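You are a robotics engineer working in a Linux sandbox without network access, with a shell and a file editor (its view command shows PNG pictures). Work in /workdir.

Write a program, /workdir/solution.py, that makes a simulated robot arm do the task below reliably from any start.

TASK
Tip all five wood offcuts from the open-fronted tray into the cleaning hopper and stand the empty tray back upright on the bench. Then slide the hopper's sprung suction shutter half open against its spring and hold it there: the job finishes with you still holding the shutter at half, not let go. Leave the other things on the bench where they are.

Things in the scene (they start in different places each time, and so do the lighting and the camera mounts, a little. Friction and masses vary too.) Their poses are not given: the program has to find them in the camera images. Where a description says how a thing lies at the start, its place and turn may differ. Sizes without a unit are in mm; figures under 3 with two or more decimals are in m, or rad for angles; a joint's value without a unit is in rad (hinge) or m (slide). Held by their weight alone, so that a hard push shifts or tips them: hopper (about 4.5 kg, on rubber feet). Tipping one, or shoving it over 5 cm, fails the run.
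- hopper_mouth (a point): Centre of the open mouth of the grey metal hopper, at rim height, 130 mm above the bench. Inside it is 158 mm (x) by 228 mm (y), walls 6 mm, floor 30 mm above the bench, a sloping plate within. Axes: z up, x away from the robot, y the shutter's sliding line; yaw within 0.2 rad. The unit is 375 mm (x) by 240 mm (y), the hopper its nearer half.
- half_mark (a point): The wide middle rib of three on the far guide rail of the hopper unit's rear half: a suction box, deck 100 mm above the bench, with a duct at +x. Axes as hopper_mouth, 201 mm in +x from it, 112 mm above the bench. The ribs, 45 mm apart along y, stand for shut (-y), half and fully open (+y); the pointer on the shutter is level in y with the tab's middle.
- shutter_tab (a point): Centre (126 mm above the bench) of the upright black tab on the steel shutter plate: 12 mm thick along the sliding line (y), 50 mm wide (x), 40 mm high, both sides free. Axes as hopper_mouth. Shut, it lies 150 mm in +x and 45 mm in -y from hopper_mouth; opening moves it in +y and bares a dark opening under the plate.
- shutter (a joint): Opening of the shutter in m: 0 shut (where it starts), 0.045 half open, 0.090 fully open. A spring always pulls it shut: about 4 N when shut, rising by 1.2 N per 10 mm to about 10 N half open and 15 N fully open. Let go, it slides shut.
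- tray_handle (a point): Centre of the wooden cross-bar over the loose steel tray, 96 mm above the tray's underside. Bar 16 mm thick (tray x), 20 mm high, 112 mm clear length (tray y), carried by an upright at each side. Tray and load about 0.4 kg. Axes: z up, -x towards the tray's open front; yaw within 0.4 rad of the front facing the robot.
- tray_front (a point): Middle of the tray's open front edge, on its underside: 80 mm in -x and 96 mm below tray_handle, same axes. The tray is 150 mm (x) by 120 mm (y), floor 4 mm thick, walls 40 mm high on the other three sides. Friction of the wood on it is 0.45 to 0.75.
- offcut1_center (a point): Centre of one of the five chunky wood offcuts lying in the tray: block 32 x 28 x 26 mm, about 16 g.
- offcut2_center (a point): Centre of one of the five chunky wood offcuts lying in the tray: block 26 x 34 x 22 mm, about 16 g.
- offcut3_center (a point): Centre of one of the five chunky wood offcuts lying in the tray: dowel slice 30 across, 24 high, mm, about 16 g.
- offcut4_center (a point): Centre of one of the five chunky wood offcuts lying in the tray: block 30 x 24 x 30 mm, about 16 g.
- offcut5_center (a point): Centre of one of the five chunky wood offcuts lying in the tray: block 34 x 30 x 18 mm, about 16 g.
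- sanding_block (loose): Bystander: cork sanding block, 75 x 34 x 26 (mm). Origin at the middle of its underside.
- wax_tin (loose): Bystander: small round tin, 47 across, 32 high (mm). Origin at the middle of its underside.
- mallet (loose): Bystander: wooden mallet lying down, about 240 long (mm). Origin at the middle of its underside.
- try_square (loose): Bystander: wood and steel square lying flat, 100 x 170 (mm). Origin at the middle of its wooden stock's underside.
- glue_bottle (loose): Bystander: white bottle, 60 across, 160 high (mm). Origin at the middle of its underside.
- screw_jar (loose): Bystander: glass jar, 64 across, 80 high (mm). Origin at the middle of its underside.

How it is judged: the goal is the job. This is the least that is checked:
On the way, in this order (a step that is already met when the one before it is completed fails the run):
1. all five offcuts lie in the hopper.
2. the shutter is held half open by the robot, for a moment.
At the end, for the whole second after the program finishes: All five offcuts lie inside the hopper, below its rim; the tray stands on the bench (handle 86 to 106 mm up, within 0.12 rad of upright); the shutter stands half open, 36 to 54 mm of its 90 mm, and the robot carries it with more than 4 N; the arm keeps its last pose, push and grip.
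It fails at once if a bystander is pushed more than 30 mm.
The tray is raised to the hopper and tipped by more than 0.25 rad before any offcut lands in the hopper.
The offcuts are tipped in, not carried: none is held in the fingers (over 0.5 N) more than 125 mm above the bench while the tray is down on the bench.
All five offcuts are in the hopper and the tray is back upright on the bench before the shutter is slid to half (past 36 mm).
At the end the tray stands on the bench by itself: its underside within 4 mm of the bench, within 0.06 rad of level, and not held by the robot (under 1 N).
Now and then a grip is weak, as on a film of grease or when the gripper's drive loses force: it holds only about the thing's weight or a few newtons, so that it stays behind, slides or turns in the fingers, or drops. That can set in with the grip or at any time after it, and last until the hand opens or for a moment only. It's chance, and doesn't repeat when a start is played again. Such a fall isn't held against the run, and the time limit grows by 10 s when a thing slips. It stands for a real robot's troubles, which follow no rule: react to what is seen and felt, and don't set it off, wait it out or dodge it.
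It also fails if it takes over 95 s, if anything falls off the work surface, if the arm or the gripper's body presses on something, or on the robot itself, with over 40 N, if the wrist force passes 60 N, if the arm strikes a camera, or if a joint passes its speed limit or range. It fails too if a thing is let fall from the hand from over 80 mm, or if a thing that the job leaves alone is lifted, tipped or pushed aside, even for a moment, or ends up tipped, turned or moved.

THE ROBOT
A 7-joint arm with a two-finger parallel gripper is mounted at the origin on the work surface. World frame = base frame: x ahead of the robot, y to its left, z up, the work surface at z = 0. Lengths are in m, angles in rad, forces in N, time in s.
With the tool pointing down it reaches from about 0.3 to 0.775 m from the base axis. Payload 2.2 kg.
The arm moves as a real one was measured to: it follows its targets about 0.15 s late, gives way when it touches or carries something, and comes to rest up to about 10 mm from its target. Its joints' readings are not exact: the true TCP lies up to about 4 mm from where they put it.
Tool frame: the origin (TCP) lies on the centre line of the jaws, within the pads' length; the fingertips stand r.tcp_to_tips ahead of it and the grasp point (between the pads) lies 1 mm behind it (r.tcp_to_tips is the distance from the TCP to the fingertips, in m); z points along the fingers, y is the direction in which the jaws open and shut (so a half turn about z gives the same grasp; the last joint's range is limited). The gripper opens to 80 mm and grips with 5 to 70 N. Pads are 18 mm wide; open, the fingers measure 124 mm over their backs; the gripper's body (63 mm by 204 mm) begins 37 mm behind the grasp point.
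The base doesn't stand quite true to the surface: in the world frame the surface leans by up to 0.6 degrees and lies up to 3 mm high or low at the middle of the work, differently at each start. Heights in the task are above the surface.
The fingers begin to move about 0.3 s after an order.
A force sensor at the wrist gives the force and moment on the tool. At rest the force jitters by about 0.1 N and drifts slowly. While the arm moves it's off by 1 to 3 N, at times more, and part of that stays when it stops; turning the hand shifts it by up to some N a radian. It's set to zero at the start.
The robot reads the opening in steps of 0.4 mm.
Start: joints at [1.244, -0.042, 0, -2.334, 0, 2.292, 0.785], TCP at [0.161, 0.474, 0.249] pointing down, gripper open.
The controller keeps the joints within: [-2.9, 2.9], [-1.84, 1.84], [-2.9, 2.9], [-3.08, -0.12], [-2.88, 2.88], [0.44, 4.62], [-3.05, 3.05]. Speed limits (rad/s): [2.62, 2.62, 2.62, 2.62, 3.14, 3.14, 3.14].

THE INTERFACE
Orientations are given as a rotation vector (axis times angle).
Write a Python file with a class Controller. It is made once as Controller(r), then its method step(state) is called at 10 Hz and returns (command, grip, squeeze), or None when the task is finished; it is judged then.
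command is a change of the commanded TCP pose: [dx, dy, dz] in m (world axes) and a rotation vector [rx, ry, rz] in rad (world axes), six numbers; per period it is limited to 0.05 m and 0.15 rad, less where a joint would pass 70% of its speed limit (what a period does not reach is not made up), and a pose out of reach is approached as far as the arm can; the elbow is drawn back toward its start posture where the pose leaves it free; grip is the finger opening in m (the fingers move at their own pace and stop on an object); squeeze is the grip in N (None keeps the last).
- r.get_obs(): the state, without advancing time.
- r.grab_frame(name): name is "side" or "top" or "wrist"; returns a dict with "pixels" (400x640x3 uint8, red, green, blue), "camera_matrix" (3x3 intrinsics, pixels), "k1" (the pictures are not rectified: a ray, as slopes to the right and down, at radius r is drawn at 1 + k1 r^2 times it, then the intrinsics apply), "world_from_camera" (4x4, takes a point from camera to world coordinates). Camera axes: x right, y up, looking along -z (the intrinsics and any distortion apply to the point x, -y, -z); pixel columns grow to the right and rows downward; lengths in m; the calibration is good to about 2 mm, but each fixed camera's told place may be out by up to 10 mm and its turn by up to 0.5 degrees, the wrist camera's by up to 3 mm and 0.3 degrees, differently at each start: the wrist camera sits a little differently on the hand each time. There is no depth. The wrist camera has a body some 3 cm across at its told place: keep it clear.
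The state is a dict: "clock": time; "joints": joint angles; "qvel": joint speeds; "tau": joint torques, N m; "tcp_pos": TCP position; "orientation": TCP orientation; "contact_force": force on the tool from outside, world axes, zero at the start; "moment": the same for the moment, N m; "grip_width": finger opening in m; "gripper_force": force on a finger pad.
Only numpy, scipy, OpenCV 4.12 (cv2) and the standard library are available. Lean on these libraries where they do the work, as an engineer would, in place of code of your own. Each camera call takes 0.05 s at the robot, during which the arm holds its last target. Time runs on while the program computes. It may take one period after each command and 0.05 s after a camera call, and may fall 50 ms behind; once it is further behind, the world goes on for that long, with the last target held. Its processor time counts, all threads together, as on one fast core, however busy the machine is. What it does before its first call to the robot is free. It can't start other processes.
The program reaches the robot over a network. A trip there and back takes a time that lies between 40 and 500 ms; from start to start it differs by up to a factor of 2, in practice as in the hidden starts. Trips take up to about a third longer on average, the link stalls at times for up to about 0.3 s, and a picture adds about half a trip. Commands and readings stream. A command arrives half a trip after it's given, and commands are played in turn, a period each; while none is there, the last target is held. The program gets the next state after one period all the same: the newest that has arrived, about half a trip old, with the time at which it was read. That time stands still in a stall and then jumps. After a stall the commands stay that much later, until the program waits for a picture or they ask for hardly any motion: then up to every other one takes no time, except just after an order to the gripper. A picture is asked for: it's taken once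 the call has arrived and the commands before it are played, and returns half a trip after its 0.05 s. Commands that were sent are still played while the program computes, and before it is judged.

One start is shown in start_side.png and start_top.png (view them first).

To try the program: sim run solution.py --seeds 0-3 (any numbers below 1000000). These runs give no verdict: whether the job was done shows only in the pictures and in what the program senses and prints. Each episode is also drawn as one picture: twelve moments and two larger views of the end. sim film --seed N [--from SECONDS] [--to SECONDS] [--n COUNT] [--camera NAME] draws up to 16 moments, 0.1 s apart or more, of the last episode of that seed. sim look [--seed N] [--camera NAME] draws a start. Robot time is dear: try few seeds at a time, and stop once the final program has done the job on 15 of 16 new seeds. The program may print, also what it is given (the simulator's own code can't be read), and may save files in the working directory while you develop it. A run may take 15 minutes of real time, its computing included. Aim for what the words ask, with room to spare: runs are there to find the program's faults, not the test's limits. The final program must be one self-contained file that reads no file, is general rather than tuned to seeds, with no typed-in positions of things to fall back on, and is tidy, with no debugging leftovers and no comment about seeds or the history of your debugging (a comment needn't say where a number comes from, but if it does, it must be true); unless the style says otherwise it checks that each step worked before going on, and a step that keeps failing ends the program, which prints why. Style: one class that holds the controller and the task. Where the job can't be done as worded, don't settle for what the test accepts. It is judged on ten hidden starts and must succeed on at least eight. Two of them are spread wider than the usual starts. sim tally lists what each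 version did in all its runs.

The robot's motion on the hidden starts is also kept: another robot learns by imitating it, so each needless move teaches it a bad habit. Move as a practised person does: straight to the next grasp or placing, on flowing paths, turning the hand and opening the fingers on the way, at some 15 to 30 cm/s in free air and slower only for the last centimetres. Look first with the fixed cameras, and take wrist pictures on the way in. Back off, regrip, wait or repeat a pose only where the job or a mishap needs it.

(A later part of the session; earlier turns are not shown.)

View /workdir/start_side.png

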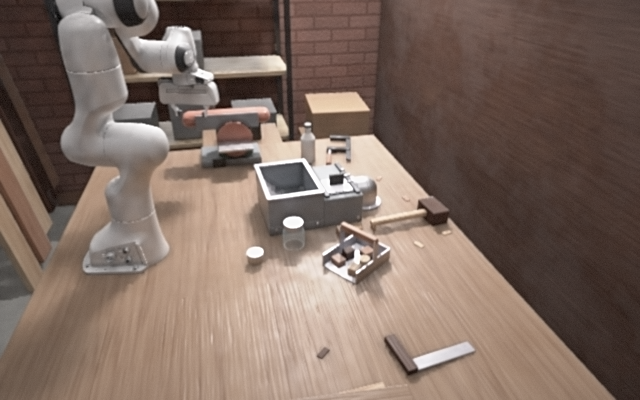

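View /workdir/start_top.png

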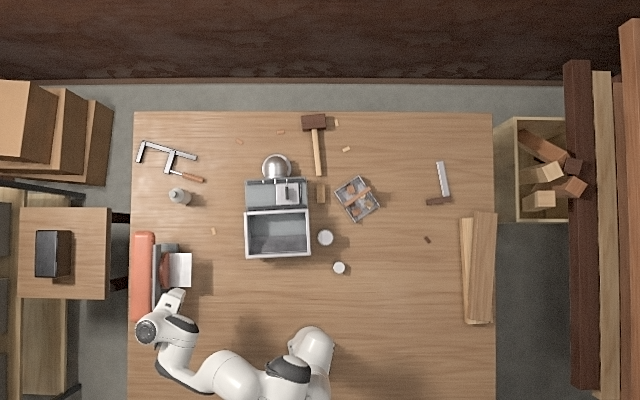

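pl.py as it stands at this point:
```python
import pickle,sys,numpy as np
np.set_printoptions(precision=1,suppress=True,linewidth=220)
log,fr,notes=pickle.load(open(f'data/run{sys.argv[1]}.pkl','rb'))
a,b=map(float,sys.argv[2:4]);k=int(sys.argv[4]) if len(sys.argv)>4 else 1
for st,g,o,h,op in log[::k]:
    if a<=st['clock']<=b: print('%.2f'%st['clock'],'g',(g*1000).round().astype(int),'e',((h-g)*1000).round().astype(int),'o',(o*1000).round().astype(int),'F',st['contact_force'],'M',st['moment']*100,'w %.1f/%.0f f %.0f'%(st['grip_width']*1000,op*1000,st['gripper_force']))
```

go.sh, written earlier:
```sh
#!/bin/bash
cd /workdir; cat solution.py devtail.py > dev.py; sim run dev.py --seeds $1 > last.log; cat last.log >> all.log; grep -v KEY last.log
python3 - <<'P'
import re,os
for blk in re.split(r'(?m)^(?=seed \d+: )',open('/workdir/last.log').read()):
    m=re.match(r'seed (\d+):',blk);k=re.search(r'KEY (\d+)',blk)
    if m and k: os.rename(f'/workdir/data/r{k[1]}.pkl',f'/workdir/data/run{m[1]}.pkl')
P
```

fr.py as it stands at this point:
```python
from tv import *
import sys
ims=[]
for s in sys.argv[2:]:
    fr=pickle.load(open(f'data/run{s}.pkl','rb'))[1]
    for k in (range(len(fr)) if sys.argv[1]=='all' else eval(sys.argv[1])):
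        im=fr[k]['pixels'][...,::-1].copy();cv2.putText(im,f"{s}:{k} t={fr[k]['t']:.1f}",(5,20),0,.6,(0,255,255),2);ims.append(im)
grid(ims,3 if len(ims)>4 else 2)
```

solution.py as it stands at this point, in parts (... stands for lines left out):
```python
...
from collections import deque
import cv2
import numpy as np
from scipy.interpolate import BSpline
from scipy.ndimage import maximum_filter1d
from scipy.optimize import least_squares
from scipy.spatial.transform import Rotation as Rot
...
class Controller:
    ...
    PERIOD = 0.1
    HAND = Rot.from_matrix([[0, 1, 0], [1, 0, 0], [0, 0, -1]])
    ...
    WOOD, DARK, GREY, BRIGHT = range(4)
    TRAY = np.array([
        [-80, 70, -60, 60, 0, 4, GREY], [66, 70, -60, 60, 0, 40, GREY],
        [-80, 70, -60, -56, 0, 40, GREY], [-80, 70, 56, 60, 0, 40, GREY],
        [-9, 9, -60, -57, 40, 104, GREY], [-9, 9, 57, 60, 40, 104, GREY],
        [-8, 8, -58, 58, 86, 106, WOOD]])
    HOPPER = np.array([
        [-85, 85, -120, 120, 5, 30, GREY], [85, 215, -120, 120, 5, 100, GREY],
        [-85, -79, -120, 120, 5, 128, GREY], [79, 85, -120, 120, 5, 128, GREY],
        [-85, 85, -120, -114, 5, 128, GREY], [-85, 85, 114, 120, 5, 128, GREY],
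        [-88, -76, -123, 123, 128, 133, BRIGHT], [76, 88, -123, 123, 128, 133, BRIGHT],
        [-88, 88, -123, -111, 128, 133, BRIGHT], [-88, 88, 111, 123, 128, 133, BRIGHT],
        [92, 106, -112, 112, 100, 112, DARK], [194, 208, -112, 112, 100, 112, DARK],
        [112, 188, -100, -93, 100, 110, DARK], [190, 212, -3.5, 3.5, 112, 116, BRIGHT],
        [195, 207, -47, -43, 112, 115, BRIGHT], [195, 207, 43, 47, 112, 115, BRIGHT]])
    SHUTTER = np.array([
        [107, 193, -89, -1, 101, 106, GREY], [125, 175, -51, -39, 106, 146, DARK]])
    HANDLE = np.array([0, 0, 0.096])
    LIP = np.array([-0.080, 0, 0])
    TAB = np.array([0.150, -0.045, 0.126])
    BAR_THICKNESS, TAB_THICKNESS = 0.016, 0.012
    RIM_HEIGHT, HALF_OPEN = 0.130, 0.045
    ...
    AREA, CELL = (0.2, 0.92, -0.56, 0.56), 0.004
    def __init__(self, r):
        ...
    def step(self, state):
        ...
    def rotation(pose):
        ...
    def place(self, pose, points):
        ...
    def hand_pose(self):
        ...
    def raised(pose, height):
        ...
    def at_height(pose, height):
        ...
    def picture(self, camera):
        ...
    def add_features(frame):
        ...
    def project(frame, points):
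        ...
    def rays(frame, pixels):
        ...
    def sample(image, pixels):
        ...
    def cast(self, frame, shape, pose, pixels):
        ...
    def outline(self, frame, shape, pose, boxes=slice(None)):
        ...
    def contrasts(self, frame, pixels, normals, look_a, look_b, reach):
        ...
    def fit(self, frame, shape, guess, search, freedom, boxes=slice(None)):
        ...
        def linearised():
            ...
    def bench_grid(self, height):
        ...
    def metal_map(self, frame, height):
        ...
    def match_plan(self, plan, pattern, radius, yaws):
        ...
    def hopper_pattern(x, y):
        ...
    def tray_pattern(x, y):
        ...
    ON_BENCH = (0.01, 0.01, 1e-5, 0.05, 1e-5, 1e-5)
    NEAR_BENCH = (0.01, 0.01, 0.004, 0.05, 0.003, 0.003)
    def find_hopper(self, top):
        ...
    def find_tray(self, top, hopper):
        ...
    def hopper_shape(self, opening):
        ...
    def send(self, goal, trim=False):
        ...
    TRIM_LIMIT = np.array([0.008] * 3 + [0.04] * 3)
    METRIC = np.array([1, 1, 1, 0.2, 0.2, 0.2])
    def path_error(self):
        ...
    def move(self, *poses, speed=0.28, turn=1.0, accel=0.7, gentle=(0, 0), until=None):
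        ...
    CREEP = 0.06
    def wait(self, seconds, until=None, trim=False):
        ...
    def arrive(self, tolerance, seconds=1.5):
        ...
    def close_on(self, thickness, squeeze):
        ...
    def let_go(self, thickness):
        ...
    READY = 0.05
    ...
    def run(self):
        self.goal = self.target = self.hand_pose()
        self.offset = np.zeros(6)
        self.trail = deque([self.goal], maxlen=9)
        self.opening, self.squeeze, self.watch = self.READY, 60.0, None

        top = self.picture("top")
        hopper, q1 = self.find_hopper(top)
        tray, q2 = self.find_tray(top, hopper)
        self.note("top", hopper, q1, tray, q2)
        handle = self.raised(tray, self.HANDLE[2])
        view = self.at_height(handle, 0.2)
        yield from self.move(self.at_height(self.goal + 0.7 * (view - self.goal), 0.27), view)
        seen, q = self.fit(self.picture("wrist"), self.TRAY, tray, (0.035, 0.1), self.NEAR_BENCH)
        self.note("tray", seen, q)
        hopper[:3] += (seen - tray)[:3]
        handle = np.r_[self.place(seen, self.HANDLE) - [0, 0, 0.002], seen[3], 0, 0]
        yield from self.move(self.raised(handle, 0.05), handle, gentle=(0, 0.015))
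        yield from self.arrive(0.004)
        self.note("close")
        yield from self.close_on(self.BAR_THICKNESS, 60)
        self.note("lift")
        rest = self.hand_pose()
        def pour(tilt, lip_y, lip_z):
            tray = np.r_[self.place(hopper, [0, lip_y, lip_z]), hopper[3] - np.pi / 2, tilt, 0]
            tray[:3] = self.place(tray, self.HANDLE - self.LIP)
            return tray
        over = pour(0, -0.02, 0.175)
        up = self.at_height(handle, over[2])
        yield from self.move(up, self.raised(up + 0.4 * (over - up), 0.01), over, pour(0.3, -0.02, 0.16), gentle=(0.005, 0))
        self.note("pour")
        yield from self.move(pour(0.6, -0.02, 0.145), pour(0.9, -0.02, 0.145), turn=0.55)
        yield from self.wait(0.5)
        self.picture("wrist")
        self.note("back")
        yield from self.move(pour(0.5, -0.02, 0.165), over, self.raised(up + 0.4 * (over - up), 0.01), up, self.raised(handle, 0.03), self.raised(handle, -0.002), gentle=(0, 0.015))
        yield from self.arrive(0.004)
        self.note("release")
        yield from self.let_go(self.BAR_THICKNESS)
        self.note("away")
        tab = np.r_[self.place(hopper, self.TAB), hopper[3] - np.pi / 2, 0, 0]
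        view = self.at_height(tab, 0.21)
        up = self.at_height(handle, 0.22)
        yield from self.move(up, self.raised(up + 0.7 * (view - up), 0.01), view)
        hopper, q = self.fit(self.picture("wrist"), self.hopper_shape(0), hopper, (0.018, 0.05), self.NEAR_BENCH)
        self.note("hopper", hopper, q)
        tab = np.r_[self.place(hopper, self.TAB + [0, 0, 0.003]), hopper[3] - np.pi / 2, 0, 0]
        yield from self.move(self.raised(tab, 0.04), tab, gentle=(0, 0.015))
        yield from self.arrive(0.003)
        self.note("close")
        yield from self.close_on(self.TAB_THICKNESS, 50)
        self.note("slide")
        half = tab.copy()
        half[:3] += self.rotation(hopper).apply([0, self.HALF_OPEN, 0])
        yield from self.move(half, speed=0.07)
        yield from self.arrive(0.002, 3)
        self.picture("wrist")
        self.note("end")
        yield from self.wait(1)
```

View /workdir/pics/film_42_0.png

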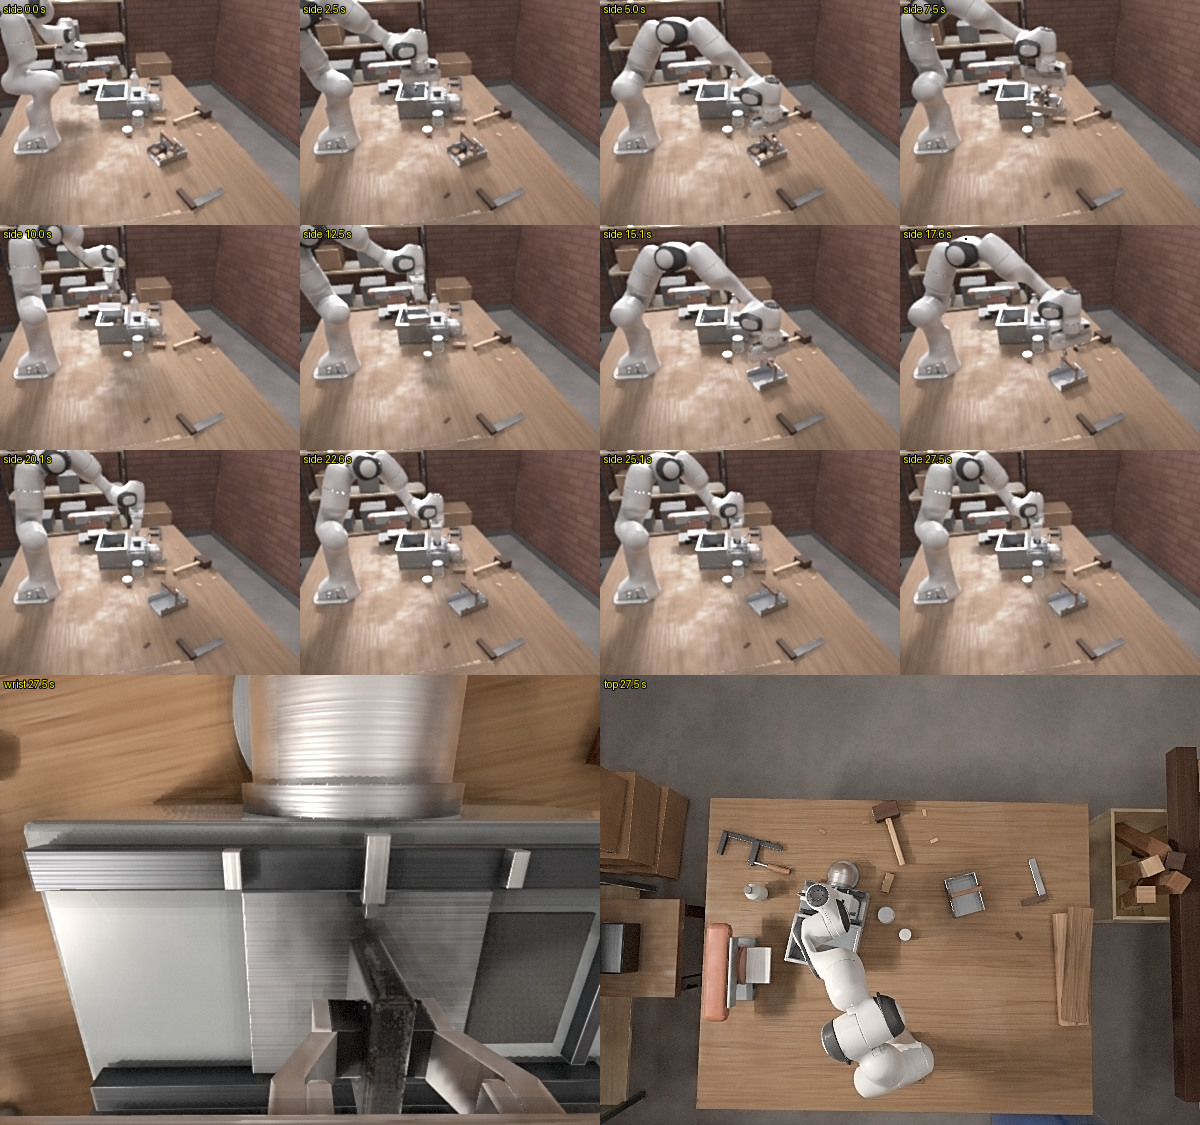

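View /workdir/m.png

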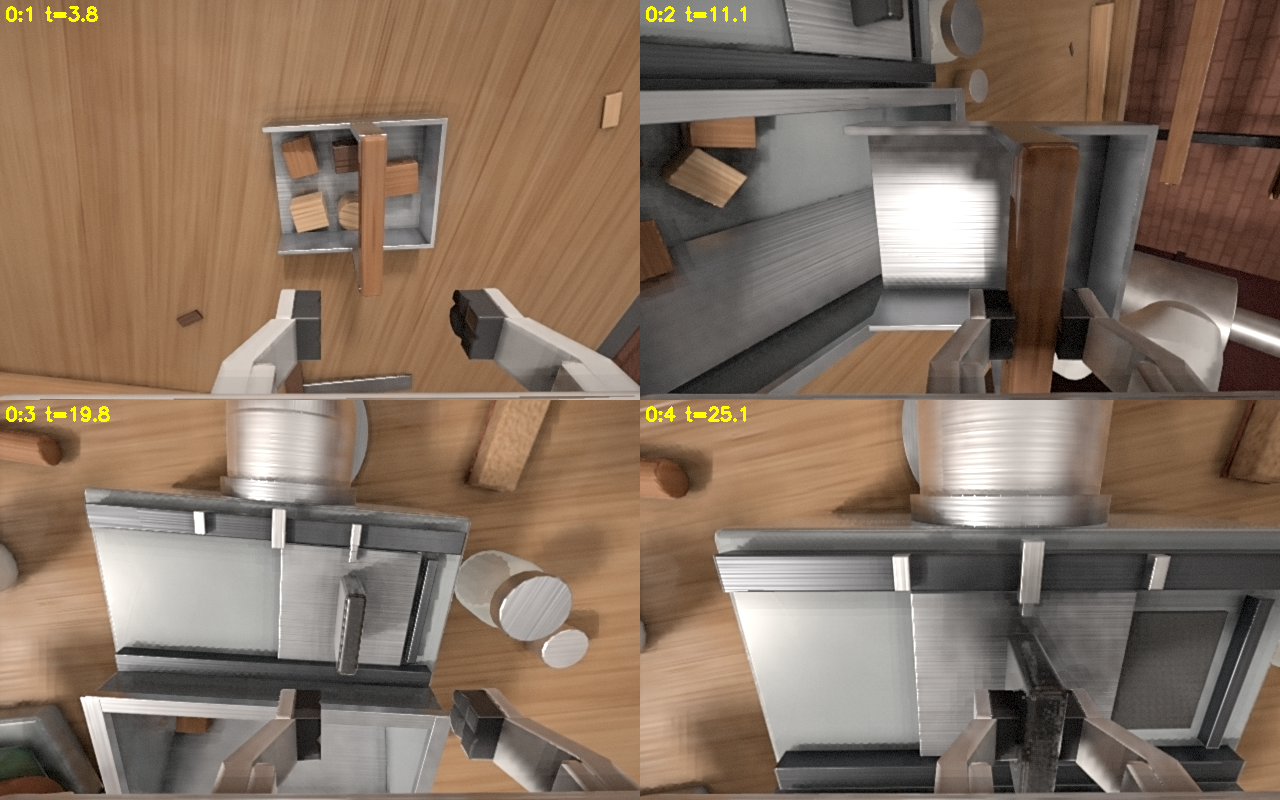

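```bash
cd /workdir; python3 - <<'E'
s=open('solution.py').read()
s=s.replace('''        rest = self.hand_pose()
''','''        def w():
            if self.state["grip_width"] < 0.008:
                self.note("LOST")
                for n in ("wrist", "top", "side", "wrist", "top", "side"): self.picture(n)
                raise RuntimeError("lost")
        self.watch = w
''').replace('''        self.note("release")
''','''        self.note("release", self.hand_pose()-handle, self.state["contact_force"])
        self.watch = None
''').replace("yield from self.arrive(0.004)\n        self.note(\"release\"","yield from self.wait(0.4)\n        self.note(\"release\"").replace("        yield from self.wait(1)\n","")
s=s.replace('''        yield from self.move(half, speed=0.07)
''','''        self.offset[:3] += self.rotation(hopper).apply([0, 0.011, 0])
        yield from self.move(half, speed=0.07)
''')
open('solution.py','w').write(s)
E
cat > sl.py <<'E'
import pickle,sys,numpy as np
for s in sys.argv[1:]:
    log,fr,notes=pickle.load(open(f'data/run{s}.pkl','rb'))
    out=[];held=False;last=None
    for st,g,o,h,op in log:
        if op>0: held=False;last=None;continue
        if st['gripper_force']>25 or (st['grip_width']<.017 and st['gripper_force']>1.5): held=True
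        k=(round(st['grip_width']*1000),round(st['gripper_force']/5)*5)
        if held and k!=last: out.append('%.1f:w%d,f%d(z%d,t%.1f)'%(st['clock'],*k,h[2]*1000,h[4]));last=k
    print(s,' '.join(out))
E
./go.sh 1-8; python3 sl.py 1 2 3 4 5 6 7 8
```

```text
seed 1: ran (23.82 s, 0.15 s of it while the program computed)
  peaks (forces smoothed over 0.04 s; joint_speed as a share of its limit): {'wrist_N': 11.99, 'joint_speed': 0.51}
  printed:
    0.0 top [ 0.489 -0.17  -0.     0.185 -0.     0.   ] 0.884 [ 0.616  0.239  0.    -0.453  0.    -0.   ] 0.771
    2.5 tray [ 0.62   0.221  0.003 -0.422 -0.013 -0.001] 0.805
    3.9 close
    4.7 lift
    7.5 pour
    9.5 back
    13.7 release [-0.005 -0.002  0.007 -0.012  0.007  0.008] [ 0.365 -0.022 -3.746]
    14.2 away
    16.4 hopper [ 0.494 -0.185  0.003  0.187 -0.004  0.   ] 0.538
    18.8 close
    19.7 slide
    22.3 end
seed 2: ran (26.21 s, 0.16 s of it while the program computed)
  peaks (forces smoothed over 0.04 s; joint_speed as a share of its limit): {'wrist_N': 10.15, 'joint_speed': 0.43}
  printed:
    0.0 top [ 0.463  0.268  0.    -0.163  0.     0.   ] 0.94 [ 0.574 -0.317  0.    -0.881 -0.     0.   ] 0.906
    3.9 tray [ 0.568 -0.322  0.    -0.852  0.    -0.001] 0.806
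    5.5 close
    6.4 lift
    9.3 pour
    11.3 back
    15.7 release [-0.     0.     0.002 -0.013  0.001  0.006] [-0.28  -0.035 -3.419]
    16.2 away
    18.6 hopper [ 0.457  0.262  0.003 -0.162  0.     0.003] 0.667
    21.1 close
    22.1 slide
    24.6 end
seed 3: ran (23.72 s, 0.19 s of it while the program computed)
  peaks (forces smoothed over 0.04 s; joint_speed as a share of its limit): {'wrist_N': 10.74, 'joint_speed': 0.49}
  printed:
    0.0 top [ 0.477 -0.232  0.     0.031  0.    -0.   ] 0.931 [ 0.602  0.132  0.    -0.097 -0.     0.   ] 0.868
    2.7 tray [ 0.605  0.141  0.004 -0.074 -0.005 -0.   ] 0.77
    4.1 close
    4.9 lift
    7.6 pour
    9.6 back
    13.7 release [-0.005 -0.001  0.007 -0.014  0.006  0.012] [-0.205 -0.277 -3.152]
    14.2 away
    16.3 hopper [ 0.481 -0.223  0.     0.037  0.004  0.002] 0.674
    19.0 close
    19.9 slide
    22.2 end
seed 4: ran (25.02 s, 0.08 s of it while the program computed)
  peaks (forces smoothed over 0.04 s; joint_speed as a share of its limit): {'wrist_N': 11.09, 'joint_speed': 0.53}
  printed:
    0.0 top [ 0.395  0.232 -0.    -0.175 -0.     0.   ] 0.957 [ 0.514 -0.293  0.    -0.11  -0.    -0.   ] 0.832
    3.6 tray [ 0.521 -0.299  0.003 -0.096  0.001 -0.   ] 0.751
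    5.2 close
    6.2 lift
    8.9 pour
    10.9 back
    15.1 release [ 0.002 -0.002  0.003 -0.012 -0.003  0.011] [-0.037 -0.447 -3.321]
    15.7 away
    18.0 hopper [ 0.402  0.225  0.003 -0.162 -0.006  0.001] 0.632
    20.2 close
    21.1 slide
    23.5 end
seed 5: ran (25.04 s, 0.11 s of it while the program computed)
  peaks (forces smoothed over 0.04 s; joint_speed as a share of its limit): {'wrist_N': 11.09, 'joint_speed': 0.48}
  printed:
    0.0 top [ 0.372 -0.268 -0.    -0.093 -0.     0.   ] 0.896 [ 0.592  0.17   0.    -0.396 -0.    -0.   ] 0.75
    2.5 tray [ 0.593  0.172  0.004 -0.369 -0.001  0.   ] 0.739
    4.0 close
    4.8 lift
    7.8 pour
    9.8 back
    14.3 release [-0.006 -0.002  0.006 -0.014  0.009  0.008] [ 0.23  -0.063 -3.325]
    14.8 away
    17.2 hopper [ 0.379 -0.273 -0.002 -0.083 -0.003  0.007] 0.602
    19.9 close
    20.7 slide
    23.6 end
seed 6: ran (24.27 s, 0.16 s of it while the program computed)
  peaks (forces smoothed over 0.04 s; joint_speed as a share of its limit): {'wrist_N': 10.95, 'joint_speed': 0.53}
  printed:
    0.0 top [ 0.402  0.214  0.    -0.046  0.     0.   ] 0.952 [ 0.598 -0.199  0.     0.007 -0.     0.   ] 0.923
    3.5 tray [ 0.597 -0.192  0.008  0.017  0.001 -0.   ] 0.876
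    4.9 close
    5.7 lift
    8.4 pour
    10.4 back
    14.4 release [ 0.001 -0.     0.003 -0.011  0.     0.009] [-1.486  0.523 -2.794]
    15.1 away
    17.4 hopper [ 0.405  0.217  0.009 -0.046 -0.014  0.005] 0.613
    19.8 close
    20.6 slide
    22.7 end
seed 7: ran (25.01 s, 0.14 s of it while the program computed)
  peaks (forces smoothed over 0.04 s; joint_speed as a share of its limit): {'wrist_N': 11.87, 'joint_speed': 0.48}
  printed:
    0.0 top [ 0.378 -0.279  0.    -0.107  0.    -0.   ] 0.947 [0.535 0.209 0.    0.042 0.    0.   ] 0.814
    2.3 tray [ 0.533  0.21   0.006  0.097  0.001 -0.   ] 0.815
    3.7 close
    4.5 lift
    7.6 pour
    9.6 back
    14.2 release [-0.006 -0.005  0.011 -0.01   0.003  0.015] [-0.442  0.111 -2.382]
    15.0 away
    17.6 hopper [ 0.376 -0.278  0.001 -0.103 -0.001  0.004] 0.61
    20.2 close
    21.1 slide
    23.4 end
seed 8: ran (26.29 s, 0.07 s of it while the program computed)
  peaks (forces smoothed over 0.04 s; joint_speed as a share of its limit): {'wrist_N': 11.29, 'joint_speed': 0.52}
  printed:
    0.0 top [0.418 0.214 0.    0.111 0.    0.   ] 0.964 [ 0.554 -0.363  0.    -0.078 -0.    -0.   ] 0.927
    3.9 tray [ 0.556 -0.353  0.005 -0.071  0.006 -0.001] 0.846
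    5.3 close
    6.1 lift
    8.9 pour
    10.9 back
    15.3 release [ 0.002  0.     0.002 -0.016  0.006  0.017] [ 0.631  0.084 -3.091]
    15.8 away
    18.5 hopper [ 0.421  0.22   0.002  0.114 -0.001 -0.001] 0.576
    20.7 close
    21.7 slide
    24.6 end
seed 1 drawn, picture: /workdir/pics/film_50_1.png
seed 2 drawn, picture: /workdir/pics/film_50_2.png
seed 3 drawn, picture: /workdir/pics/film_50_3.png
seed 4 drawn, picture: /workdir/pics/film_50_4.png
seed 5 drawn, picture: /workdir/pics/film_50_5.png
seed 6 drawn, picture: /workdir/pics/film_50_6.png
seed 7 drawn, picture: /workdir/pics/film_50_7.png
seed 8 drawn, picture: /workdir/pics/film_50_8.png
8 run
1 4.7:w15,f60(z97,t-0.0) 19.6:w14,f0(z131,t-0.0) 19.7:w12,f50(z131,t-0.0)
2 6.4:w15,f60(z89,t-0.0) 10.9:w15,f50(z264,t0.8) 11.0:w16,f30(z263,t0.8) 11.6:w15,f60(z267,t0.9) 22.1:w12,f50(z131,t0.0)
3 4.9:w16,f60(z98,t-0.0) 5.0:w15,f60(z98,t-0.0) 19.8:w14,f0(z130,t-0.0) 19.9:w12,f50(z129,t-0.0)
4 6.2:w15,f60(z93,t0.0) 6.4:w16,f15(z93,t0.0) 6.8:w15,f60(z101,t0.0) 21.1:w12,f50(z131,t0.0)
5 4.8:w15,f60(z96,t-0.0) 20.7:w12,f10(z126,t-0.0) 20.7:w12,f50(z126,t-0.0)
6 5.7:w15,f60(z98,t0.0) 20.6:w12,f50(z136,t0.0)
7 4.5:w15,f60(z100,t-0.0) 21.1:w14,f0(z130,t-0.0) 21.1:w12,f50(z130,t-0.0)
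8 6.1:w15,f60(z93,t-0.0) 21.7:w12,f50(z131,t0.0)
```

```bash
cd /workdir; python3 fr.py 2,3,4 1 2 3 4 5 6 7 8; python3 -c "
import cv2;i=cv2.imread('m.png');cv2.imwrite('m.png',cv2.resize(i,None,fx=.7,fy=.7,interpolation=cv2.INTER_AREA))"; python3 pl.py 2 10.5 12; python3 pl.py 4 6 7.3;python3 pl.py 7 13.3 15.2; python3 pl.py 7 17.4 24 2
```

View /workdir/m.png

```text
10.58 g [  458   267   268 -1734   891     0] e [  -3  -29   -1    3 -216   -9] o [  7  -7   5 -24  22   9] F [ 0.1 -0.3 -3.3] M [154.5 -30.3  -0.4] w 15.5/0 f 60
10.69 g [  458   268   268 -1734   900     0] e [  -2  -23   -2    5 -169  -12] o [  6  -6   6 -25  22  11] F [ 0.4  1.4 -2.9] M [164.  -31.4  -0.2] w 15.5/0 f 60
10.78 g [  458   268   268 -1734   900     0] e [  -1  -17   -2    8 -125  -14] o [  6  -6   6 -25  22  11] F [-0.7 -0.1 -2.9] M [172.6 -33.   -0.3] w 15.5/0 f 60
10.89 g [  458   268   268 -1734   900     0] e [  1 -12  -3  10 -80 -16] o [  6  -6   6 -25  22  11] F [-1.1  0.1 -1.8] M [174.5 -32.8   0.4] w 15.5/0 f 49
10.97 g [  458   268   268 -1734   900     0] e [  2  -8  -4  10 -54 -17] o [  6  -6   6 -25  22  11] F [-0.2  0.8 -2.8] M [186.5 -36.3  -0.2] w 15.9/0 f 32
11.08 g [  458   268   268 -1734   900     0] e [  3  -6  -4   5 -32 -14] o [  6  -6   6 -25  22  11] F [-0.8  0.3 -2.9] M [192.7 -34.9  -2. ] w 15.9/0 f 31
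11.18 g [  458   268   268 -1734   900     0] e [  4  -5  -3  -3 -23  -8] o [  6  -6   6 -25  22  11] F [-0.8  0.5 -3.3] M [191.7 -36.9  -0.8] w 15.9/0 f 31
11.29 g [  458   266   269 -1734   879     0] e [  6  -3  -3 -14   5   4] o [  5  -6   6 -23  21  10] F [-0.9  0.4 -2.7] M [188.9 -36.2   0.2] w 15.9/0 f 31
11.64 g [  457   261   271 -1734   836     0] e [  8   1  -3 -36  63  31] o [  4  -5   6 -17  19   5] F [-0.7  0.5 -3.4] M [192.2 -33.8   0.4] w 15.5/0 f 60
11.74 g [  456   252   274 -1734   768     0] e [  9   9  -6 -37 132  34] o [  4  -5   6 -17  19   5] F [-0.9  0.3 -3. ] M [194.4 -32.4  -1. ] w 15.5/0 f 60
11.86 g [  454   241   277 -1734   677     0] e [ 11  20  -9 -40 223  34] o [  4  -5   6 -17  19   5] F [-0.5  0.  -3.3] M [196.2 -35.4   0.8] w 15.5/0 f 60
11.95 g [  452   230   280 -1734   579     0] e [ 13  30 -11 -40 313  24] o [  4  -5   6 -17  19   5] F [-0.7  0.6 -2.4] M [194.1 -31.8  -5.9] w 15.5/0 f 60
6.08 g [ 521 -299   97  -96    0    0] e [ 5 -2 -3 11 14 21] o [ 9 -6 -3 10 27  5] F [-0.9  0.1  1. ] M [-0.7 27.8 -0.2] w 18.5/0 f 1
6.17 g [ 521 -299  102  -97    0    0] e [ 5 -2 -8 13 14 21] o [ 8 -6 -2  8 25  2] F [-1.2  0.6  2.3] M [10.7 44.1 -1.9] w 15.5/0 f 60
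6.28 g [ 521 -299  111  -97    0    0] e [  5  -2 -18  15  13  21] o [ 7 -6 -2  6 23 -2] F [-1.5  0.5  3.3] M [12.5 46.3 -0.5] w 15.5/0 f 60
6.38 g [ 521 -298  127  -99    0    0] e [  6  -3 -34  17  13  21] o [ 7 -6 -2  6 23 -2] F [-0.6 -0.1  1. ] M [-3.  23.8 -2.9] w 15.9/0 f 14
6.47 g [ 520 -296  151 -106    0    0] e [  6  -4 -58  24  12  21] o [ 7 -6 -2  6 23 -2] F [-0.8 -0.4  0.8] M [-2.6 21.7 -2.9] w 15.9/0 f 13
6.58 g [ 519 -293  178 -119    0    0] e [  7  -8 -85  37  12  20] o [ 7 -6 -2  6 23 -2] F [-0.2  0.2 -1.7] M [ 0.4 18.  -0.9] w 15.9/0 f 13
6.67 g [ 517 -287  205 -142    0    0] e [  10  -15 -110   59   12   16] o [ 7 -6 -2  6 23 -2] F [-0.5 -0.4 -2.4] M [-0.2 25.2  0.6] w 15.9/0 f 13
6.78 g [ 514 -278  230 -179    0    0] e [  15  -25 -129   94   20    6] o [ 7 -6 -2  6 23 -2] F [-0.7  0.2 -6.7] M [-0.5 12.3  0.6] w 15.5/0 f 60
6.87 g [ 510 -263  254 -234    0    0] e [  23  -41 -138  147   32   -2] o [ 7 -6 -2  6 23 -2] F [ 0.2 -0.  -6. ] M [-7.5  0.9  0.5] w 15.5/0 f 60
6.96 g [ 503 -243  271 -313    0    0] e [  32  -61 -135  222   38   -4] o [ 7 -6 -2  6 23 -2] F [ 1.9 -0.7 -3.9] M [-6.   4.6 -0. ] w 15.5/0 f 60
7.07 g [ 495 -218  278 -410    0    0] e [  40  -83 -111  306   42    0] o [ 7 -6 -2  6 23 -2] F [-0.7 -2.2 -3.7] M [-8.6  4.6  0.7] w 15.5/0 f 60
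7.17 g [ 487 -192  280 -508    0    0] e [  48 -103  -81  384   44    5] o [ 7 -6 -2  6 23 -2] F [ 0.3 -1.6 -3.5] M [-11.    3.9   0.4] w 15.5/0 f 60
7.27 g [ 479 -167  281 -607    0    0] e [  53 -119  -54  450   42   11] o [ 7 -6 -2  6 23 -2] F [ 0.3 -0.2 -1.7] M [-18.3   5.2   0.4] w 15.5/0 f 60
13.38 g [533 210 114  97   0   0] e [-16 -10 125 -76  12  28] o [ -1  -6  10 -11  28  14] F [-0.9 -0.6 -2.5] M [18.5 -4.2  2. ] w 15.5/0 f 60
13.48 g [533 210 108  97   0   0] e [-14  -5 102 -52   3  28] o [ 1 -5 10 -4 27 10] F [ 0.2  0.4 -4.2] M [9.7 3.3 1.2] w 15.5/0 f 60
13.58 g [533 210 103  97   0   0] e [-11  -5  78 -43  -4  27] o [ 2 -4 10  2 28  5] F [ 1.2 -0.4 -5. ] M [-2.4 -4.3  0.3] w 15.5/0 f 60
13.68 g [533 210  98  97   0   0] e [ -9  -7  58 -39  -7  28] o [ 3 -3 10  8 29  1] F [-0.  -1.8 -5.1] M [-11.6  -5.1   0.1] w 15.5/0 f 60
13.78 g [533 210  98  97   0   0] e [ -9  -7  36 -34  -7  29] o [ 3 -3 10  8 29  1] F [ 0.1 -0.4 -4.4] M [-8.3 -4.3 -0.1] w 15.5/0 f 60
13.88 g [533 210  98  97   0   0] e [ -8  -7  24 -29  -6  28] o [ 3 -3 10  8 29  1] F [-1.   0.8 -5.3] M [-6.4 -1.2  0.3] w 15.5/0 f 60
13.97 g [533 210  98  97   0   0] e [ -8  -6  18 -22  -3  24] o [ 3 -3 10  8 29  1] F [-0.2  0.4 -4.1] M [-6.2 -0.  -0.3] w 15.5/0 f 60
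14.08 g [533 210  98  97   0   0] e [ -7  -6  15 -16   1  19] o [ 3 -3 10  8 29  1] F [-0.5  0.3 -2.8] M [-4.5 -0.6 -0.8] w 15.5/0 f 60
14.18 g [533 210  98  97   0   0] e [ -6  -5  13 -10   3  15] o [ 3 -3 10  8 29  1] F [-0.4  0.1 -2.4] M [-3.2 -0.5 -0.4] w 15.5/50 f 60
14.28 g [533 210  98  97   0   0] e [-5 -4 10 -8  3 13] o [ 3 -3 10  8 29  1] F [-0.7  0.2 -3.2] M [-0.4  1.2  0.1] w 15.5/50 f 60
14.38 g [533 210  98  97   0   0] e [-4 -4  9 -8  4 11] o [ 3 -3 10  8 29  1] F [ 0.   0.1 -3.5] M [-1.5  0.4  0.5] w 15.5/50 f 60
14.48 g [533 210  98  97   0   0] e [-4 -4 10 -8  5  9] o [ 3 -3 10  8 29  1] F [-0.5  0.2 -3.3] M [-2.8  0.7 -0.2] w 15.5/50 f 60
14.58 g [533 210  98  97   0   0] e [-3 -4 10 -7  6  7] o [ 3 -3 10  8 29  1] F [-0.1  0.2 -2.8] M [-2.2  0.4  0.5] w 15.5/50 f 60
14.68 g [533 210  98  97   0   0] e [-3 -4 10 -7  7  5] o [ 3 -3 10  8 29  1] F [-0.5  0.2 -3.2] M [-1.5  1.6 -0.3] w 15.5/50 f 60
14.78 g [533 210  98  97   0   0] e [-3 -5  9 -6  7  3] o [ 3 -3 10  8 29  1] F [-0.5  0.1 -1.8] M [-3.4  3.4  0.2] w 15.9/50 f 1
14.87 g [533 210  98  97   0   0] e [-2 -4 10 -6 10  2] o [ 3 -3 10  8 29  1] F [-0.2  0.6  0.9] M [-2.4  1.4  0.1] w 21.9/50 f 0
14.98 g [533 210 103  97   0   0] e [-1 -4  6 -5 13  1] o [ 3 -2  9  9 27  1] F [-0.1 -0.2  0.1] M [-0.9 -0.1  0.5] w 32.9/50 f 0
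15.08 g [533 209 115  94   0   0] e [-1 -3 -5 -2 13 -1] o [ 4 -2  9 10 25  1] F [-0.2  0.   0.2] M [-1.8  2.3  0.4] w 43.1/50 f 0
15.18 g [533 206 133  83   0   0] e [ -1   0 -24  10  14  -2] o [ 4 -2  9 10 25  1] F [-0.4  0.3 -0.1] M [-1.6  2.1  0.2] w 49.1/50 f 0
17.47 g [  521  -339   210 -1677     0     0] e [ -2  97  18 384  52  15] o [ 4 -1  8  3 18 -2] F [-0.2 -3.4 -1.6] M [ 6.3  3.6 -0.6] w 49.9/50 f 0
18.04 g [  521  -339   198 -1676     0     0] e [-1 -1 21 33 44 10] o [ 5  1  6 -7  5 -6] F [ 0.3 -2.2  0.3] M [ 0.7  0.2 -1.1] w 49.9/50 f 0
18.25 g [  521  -339   165 -1675     0     0] e [ 2  2 51 18 37  6] o [ 5  1  6 -7  5 -6] F [ 0.6 -1.   0.9] M [ 7.4 -1.6 -0.6] w 49.9/50 f 0
18.44 g [  521  -339   144 -1674     0     0] e [ -1   5  55  11  20 -15] o [ 5  0  6 -9  2 -4] F [-0.3 -1.2  1.5] M [ 4.6 -1.8 -1.2] w 49.9/50 f 0
18.65 g [  521  -339   133 -1674     0     0] e [ -2   5  30   7  11 -34] o [  6  -2   6 -12  -1   6] F [ 1.9 -0.  -1.2] M [ 1.7 -7.3 -0.7] w 49.9/50 f 0
18.84 g [  521  -339   130 -1674     0     0] e [ -1   3  15   3  10 -30] o [  6  -3   6 -13  -5  17] F [ 0.8 -0.5  0.6] M [ 2.5 -7.5 -0.7] w 49.9/50 f 0
19.04 g [  521  -339   130 -1674     0     0] e [  1   1  10  -3   6 -18] o [  6  -3   6 -13  -7  23] F [ 0.2 -1.2 -0.4] M [ 0.7 -4.4 -1.6] w 49.9/50 f 0
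19.24 g [  521  -339   130 -1674     0     0] e [ 1  0  8 -7  3 -8] o [  5  -3   6 -11  -8  27] F [-0.1 -1.   0.3] M [ 0.3 -3.9 -0.6] w 49.9/50 f 0
19.45 g [  521  -339   130 -1674     0     0] e [ 2 -1  7 -9 -2 -1] o [ 5 -3  5 -8 -8 27] F [-0.4 -1.2 -0.1] M [ 0.6 -2.1 -0.9] w 49.9/50 f 0
19.63 g [  521  -339   130 -1674     0     0] e [  3  -1   7 -10  -6   3] o [ 4 -3  3 -5 -6 27] F [-0.2 -1.  -0. ] M [-0.  -0.7 -1.1] w 49.9/50 f 0
19.85 g [  521  -339   130 -1674     0     0] e [  2   0   5 -11 -11   6] o [ 3 -3  1 -1 -3 25] F [-0.2 -0.8 -0.1] M [-1.4 -1.2 -0.7] w 49.9/50 f 0
20.05 g [  521  -339   130 -1674     0     0] e [  2   1   3 -12 -14   8] o [ 2 -3  0  3  1 23] F [-0.  -1.   0.1] M [-1.5 -0.4 -0.6] w 49.9/50 f 0
20.25 g [  521  -339   130 -1674     0     0] e [  1   2   2 -12 -16  10] o [ 2 -3 -1  5  3 21] F [-0.1 -0.7 -0.1] M [-1.5 -1.1 -0.8] w 49.9/0 f 0
20.45 g [  521  -339   130 -1674     0     0] e [  0   1   1  -5 -13   8] o [ 2 -3 -1  5  3 21] F [-0.5 -1.3 -0.1] M [-2.  -0.2 -1. ] w 49.9/0 f 0
20.64 g [  521  -339   130 -1674     0     0] e [  0   1   1  -1 -11   8] o [ 2 -3 -1  5  3 21] F [-0.3 -1.   0.2] M [-1.4 -1.1 -1.4] w 49.9/0 f 0
20.85 g [  521  -339   130 -1674     0     0] e [  0   1   1   2 -12   8] o [ 2 -3 -1  5  3 21] F [-0.1 -1.1  0.2] M [-1.3 -0.5 -0.3] w 33.6/0 f 0
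21.05 g [  521  -339   130 -1674     0     0] e [ 0  0  1  4 -9  9] o [ 2 -3 -1  5  3 21] F [ 2.  -6.2 -3.2] M [-100.   -37.6   -2.1] w 13.6/0 f 2
21.23 g [  522  -329   130 -1674     0     0] e [ -1 -12   1   4  -7  13] o [ 3  8 -1  4  5 17] F [-1.  -2.8  3.1] M [-29.3  26.2 -15.5] w 11.7/0 f 50
21.45 g [  523  -317   130 -1674     0     0] e [ -2 -22   0   4  -4  10] o [ 3  9 -1  2  7 14] F [-5.8 -6.5  6.7] M [-98.3 118.1 -12.2] w 11.7/0 f 50
21.65 g [  524  -304   130 -1674     0     0] e [ -2 -21   0   3  -6   3] o [ 3  9 -1  1  9 12] F [-5.  -7.3  4.2] M [-131.6   86.8  -11.3] w 11.7/0 f 50
21.84 g [  525  -294   130 -1674     0     0] e [ -2 -20   0   2  -3   2] o [ 3  9 -1  0 10 11] F [-5.2 -9.3  5.6] M [-149.3   77.4   -7.5] w 11.7/0 f 50
22.02 g [  525  -294   130 -1674     0     0] e [  0 -10   1   2   0   1] o [ 3  9 -2  0 10 11] F [-5.6 -9.8  5.4] M [-163.7   74.1   -4.3] w 11.7/0 f 50
22.24 g [  525  -294   130 -1674     0     0] e [ 0 -3  1  1  3  2] o [ 3  9 -2 -1 10 11] F [ -3.8 -10.3   4.4] M [-159.9   47.9   -1.3] w 11.7/0 f 50
22.44 g [  525  -294   130 -1674     0     0] e [ 0 -3  1  0  3  3] o [ 2  9 -2 -1  9 10] F [ -3.5 -10.2   4.8] M [-143.3   46.5    0.4] w 11.7/0 f 50
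22.62 g [  525  -294   130 -1674     0     0] e [ 0 -3  1  0  3  3] o [ 2  9 -2 -1  8  9] F [-3.8 -9.9  4.8] M [-145.3   45.3    1.2] w 11.7/0 f 50
22.85 g [  525  -294   130 -1674     0     0] e [ 0 -3  1  0  4  3] o [ 2 10 -2 -1  7  8] F [-3.6 -9.8  4.8] M [-146.7   43.7    0.1] w 11.7/0 f 50
23.05 g [  525  -294   130 -1674     0     0] e [ 0 -3  1  0  4  3] o [ 2 11 -2 -1  5  7] F [ -3.7 -10.8   4.8] M [-159.1   44.     1. ] w 11.7/0 f 50
23.23 g [  525  -294   130 -1674     0     0] e [ 0 -3  1  0  4  2] o [ 2 12 -3 -1  4  6] F [ -3.6 -10.6   5.5] M [-161.8   46.1    1.8] w 11.7/0 f 50
23.44 g [  525  -294   130 -1674     0     0] e [ 0 -2  1  0  4  2] o [ 2 12 -3 -1  3  6] F [ -3.7 -11.2   5.2] M [-166.2   44.5    1.1] w 11.7/0 f 50
```

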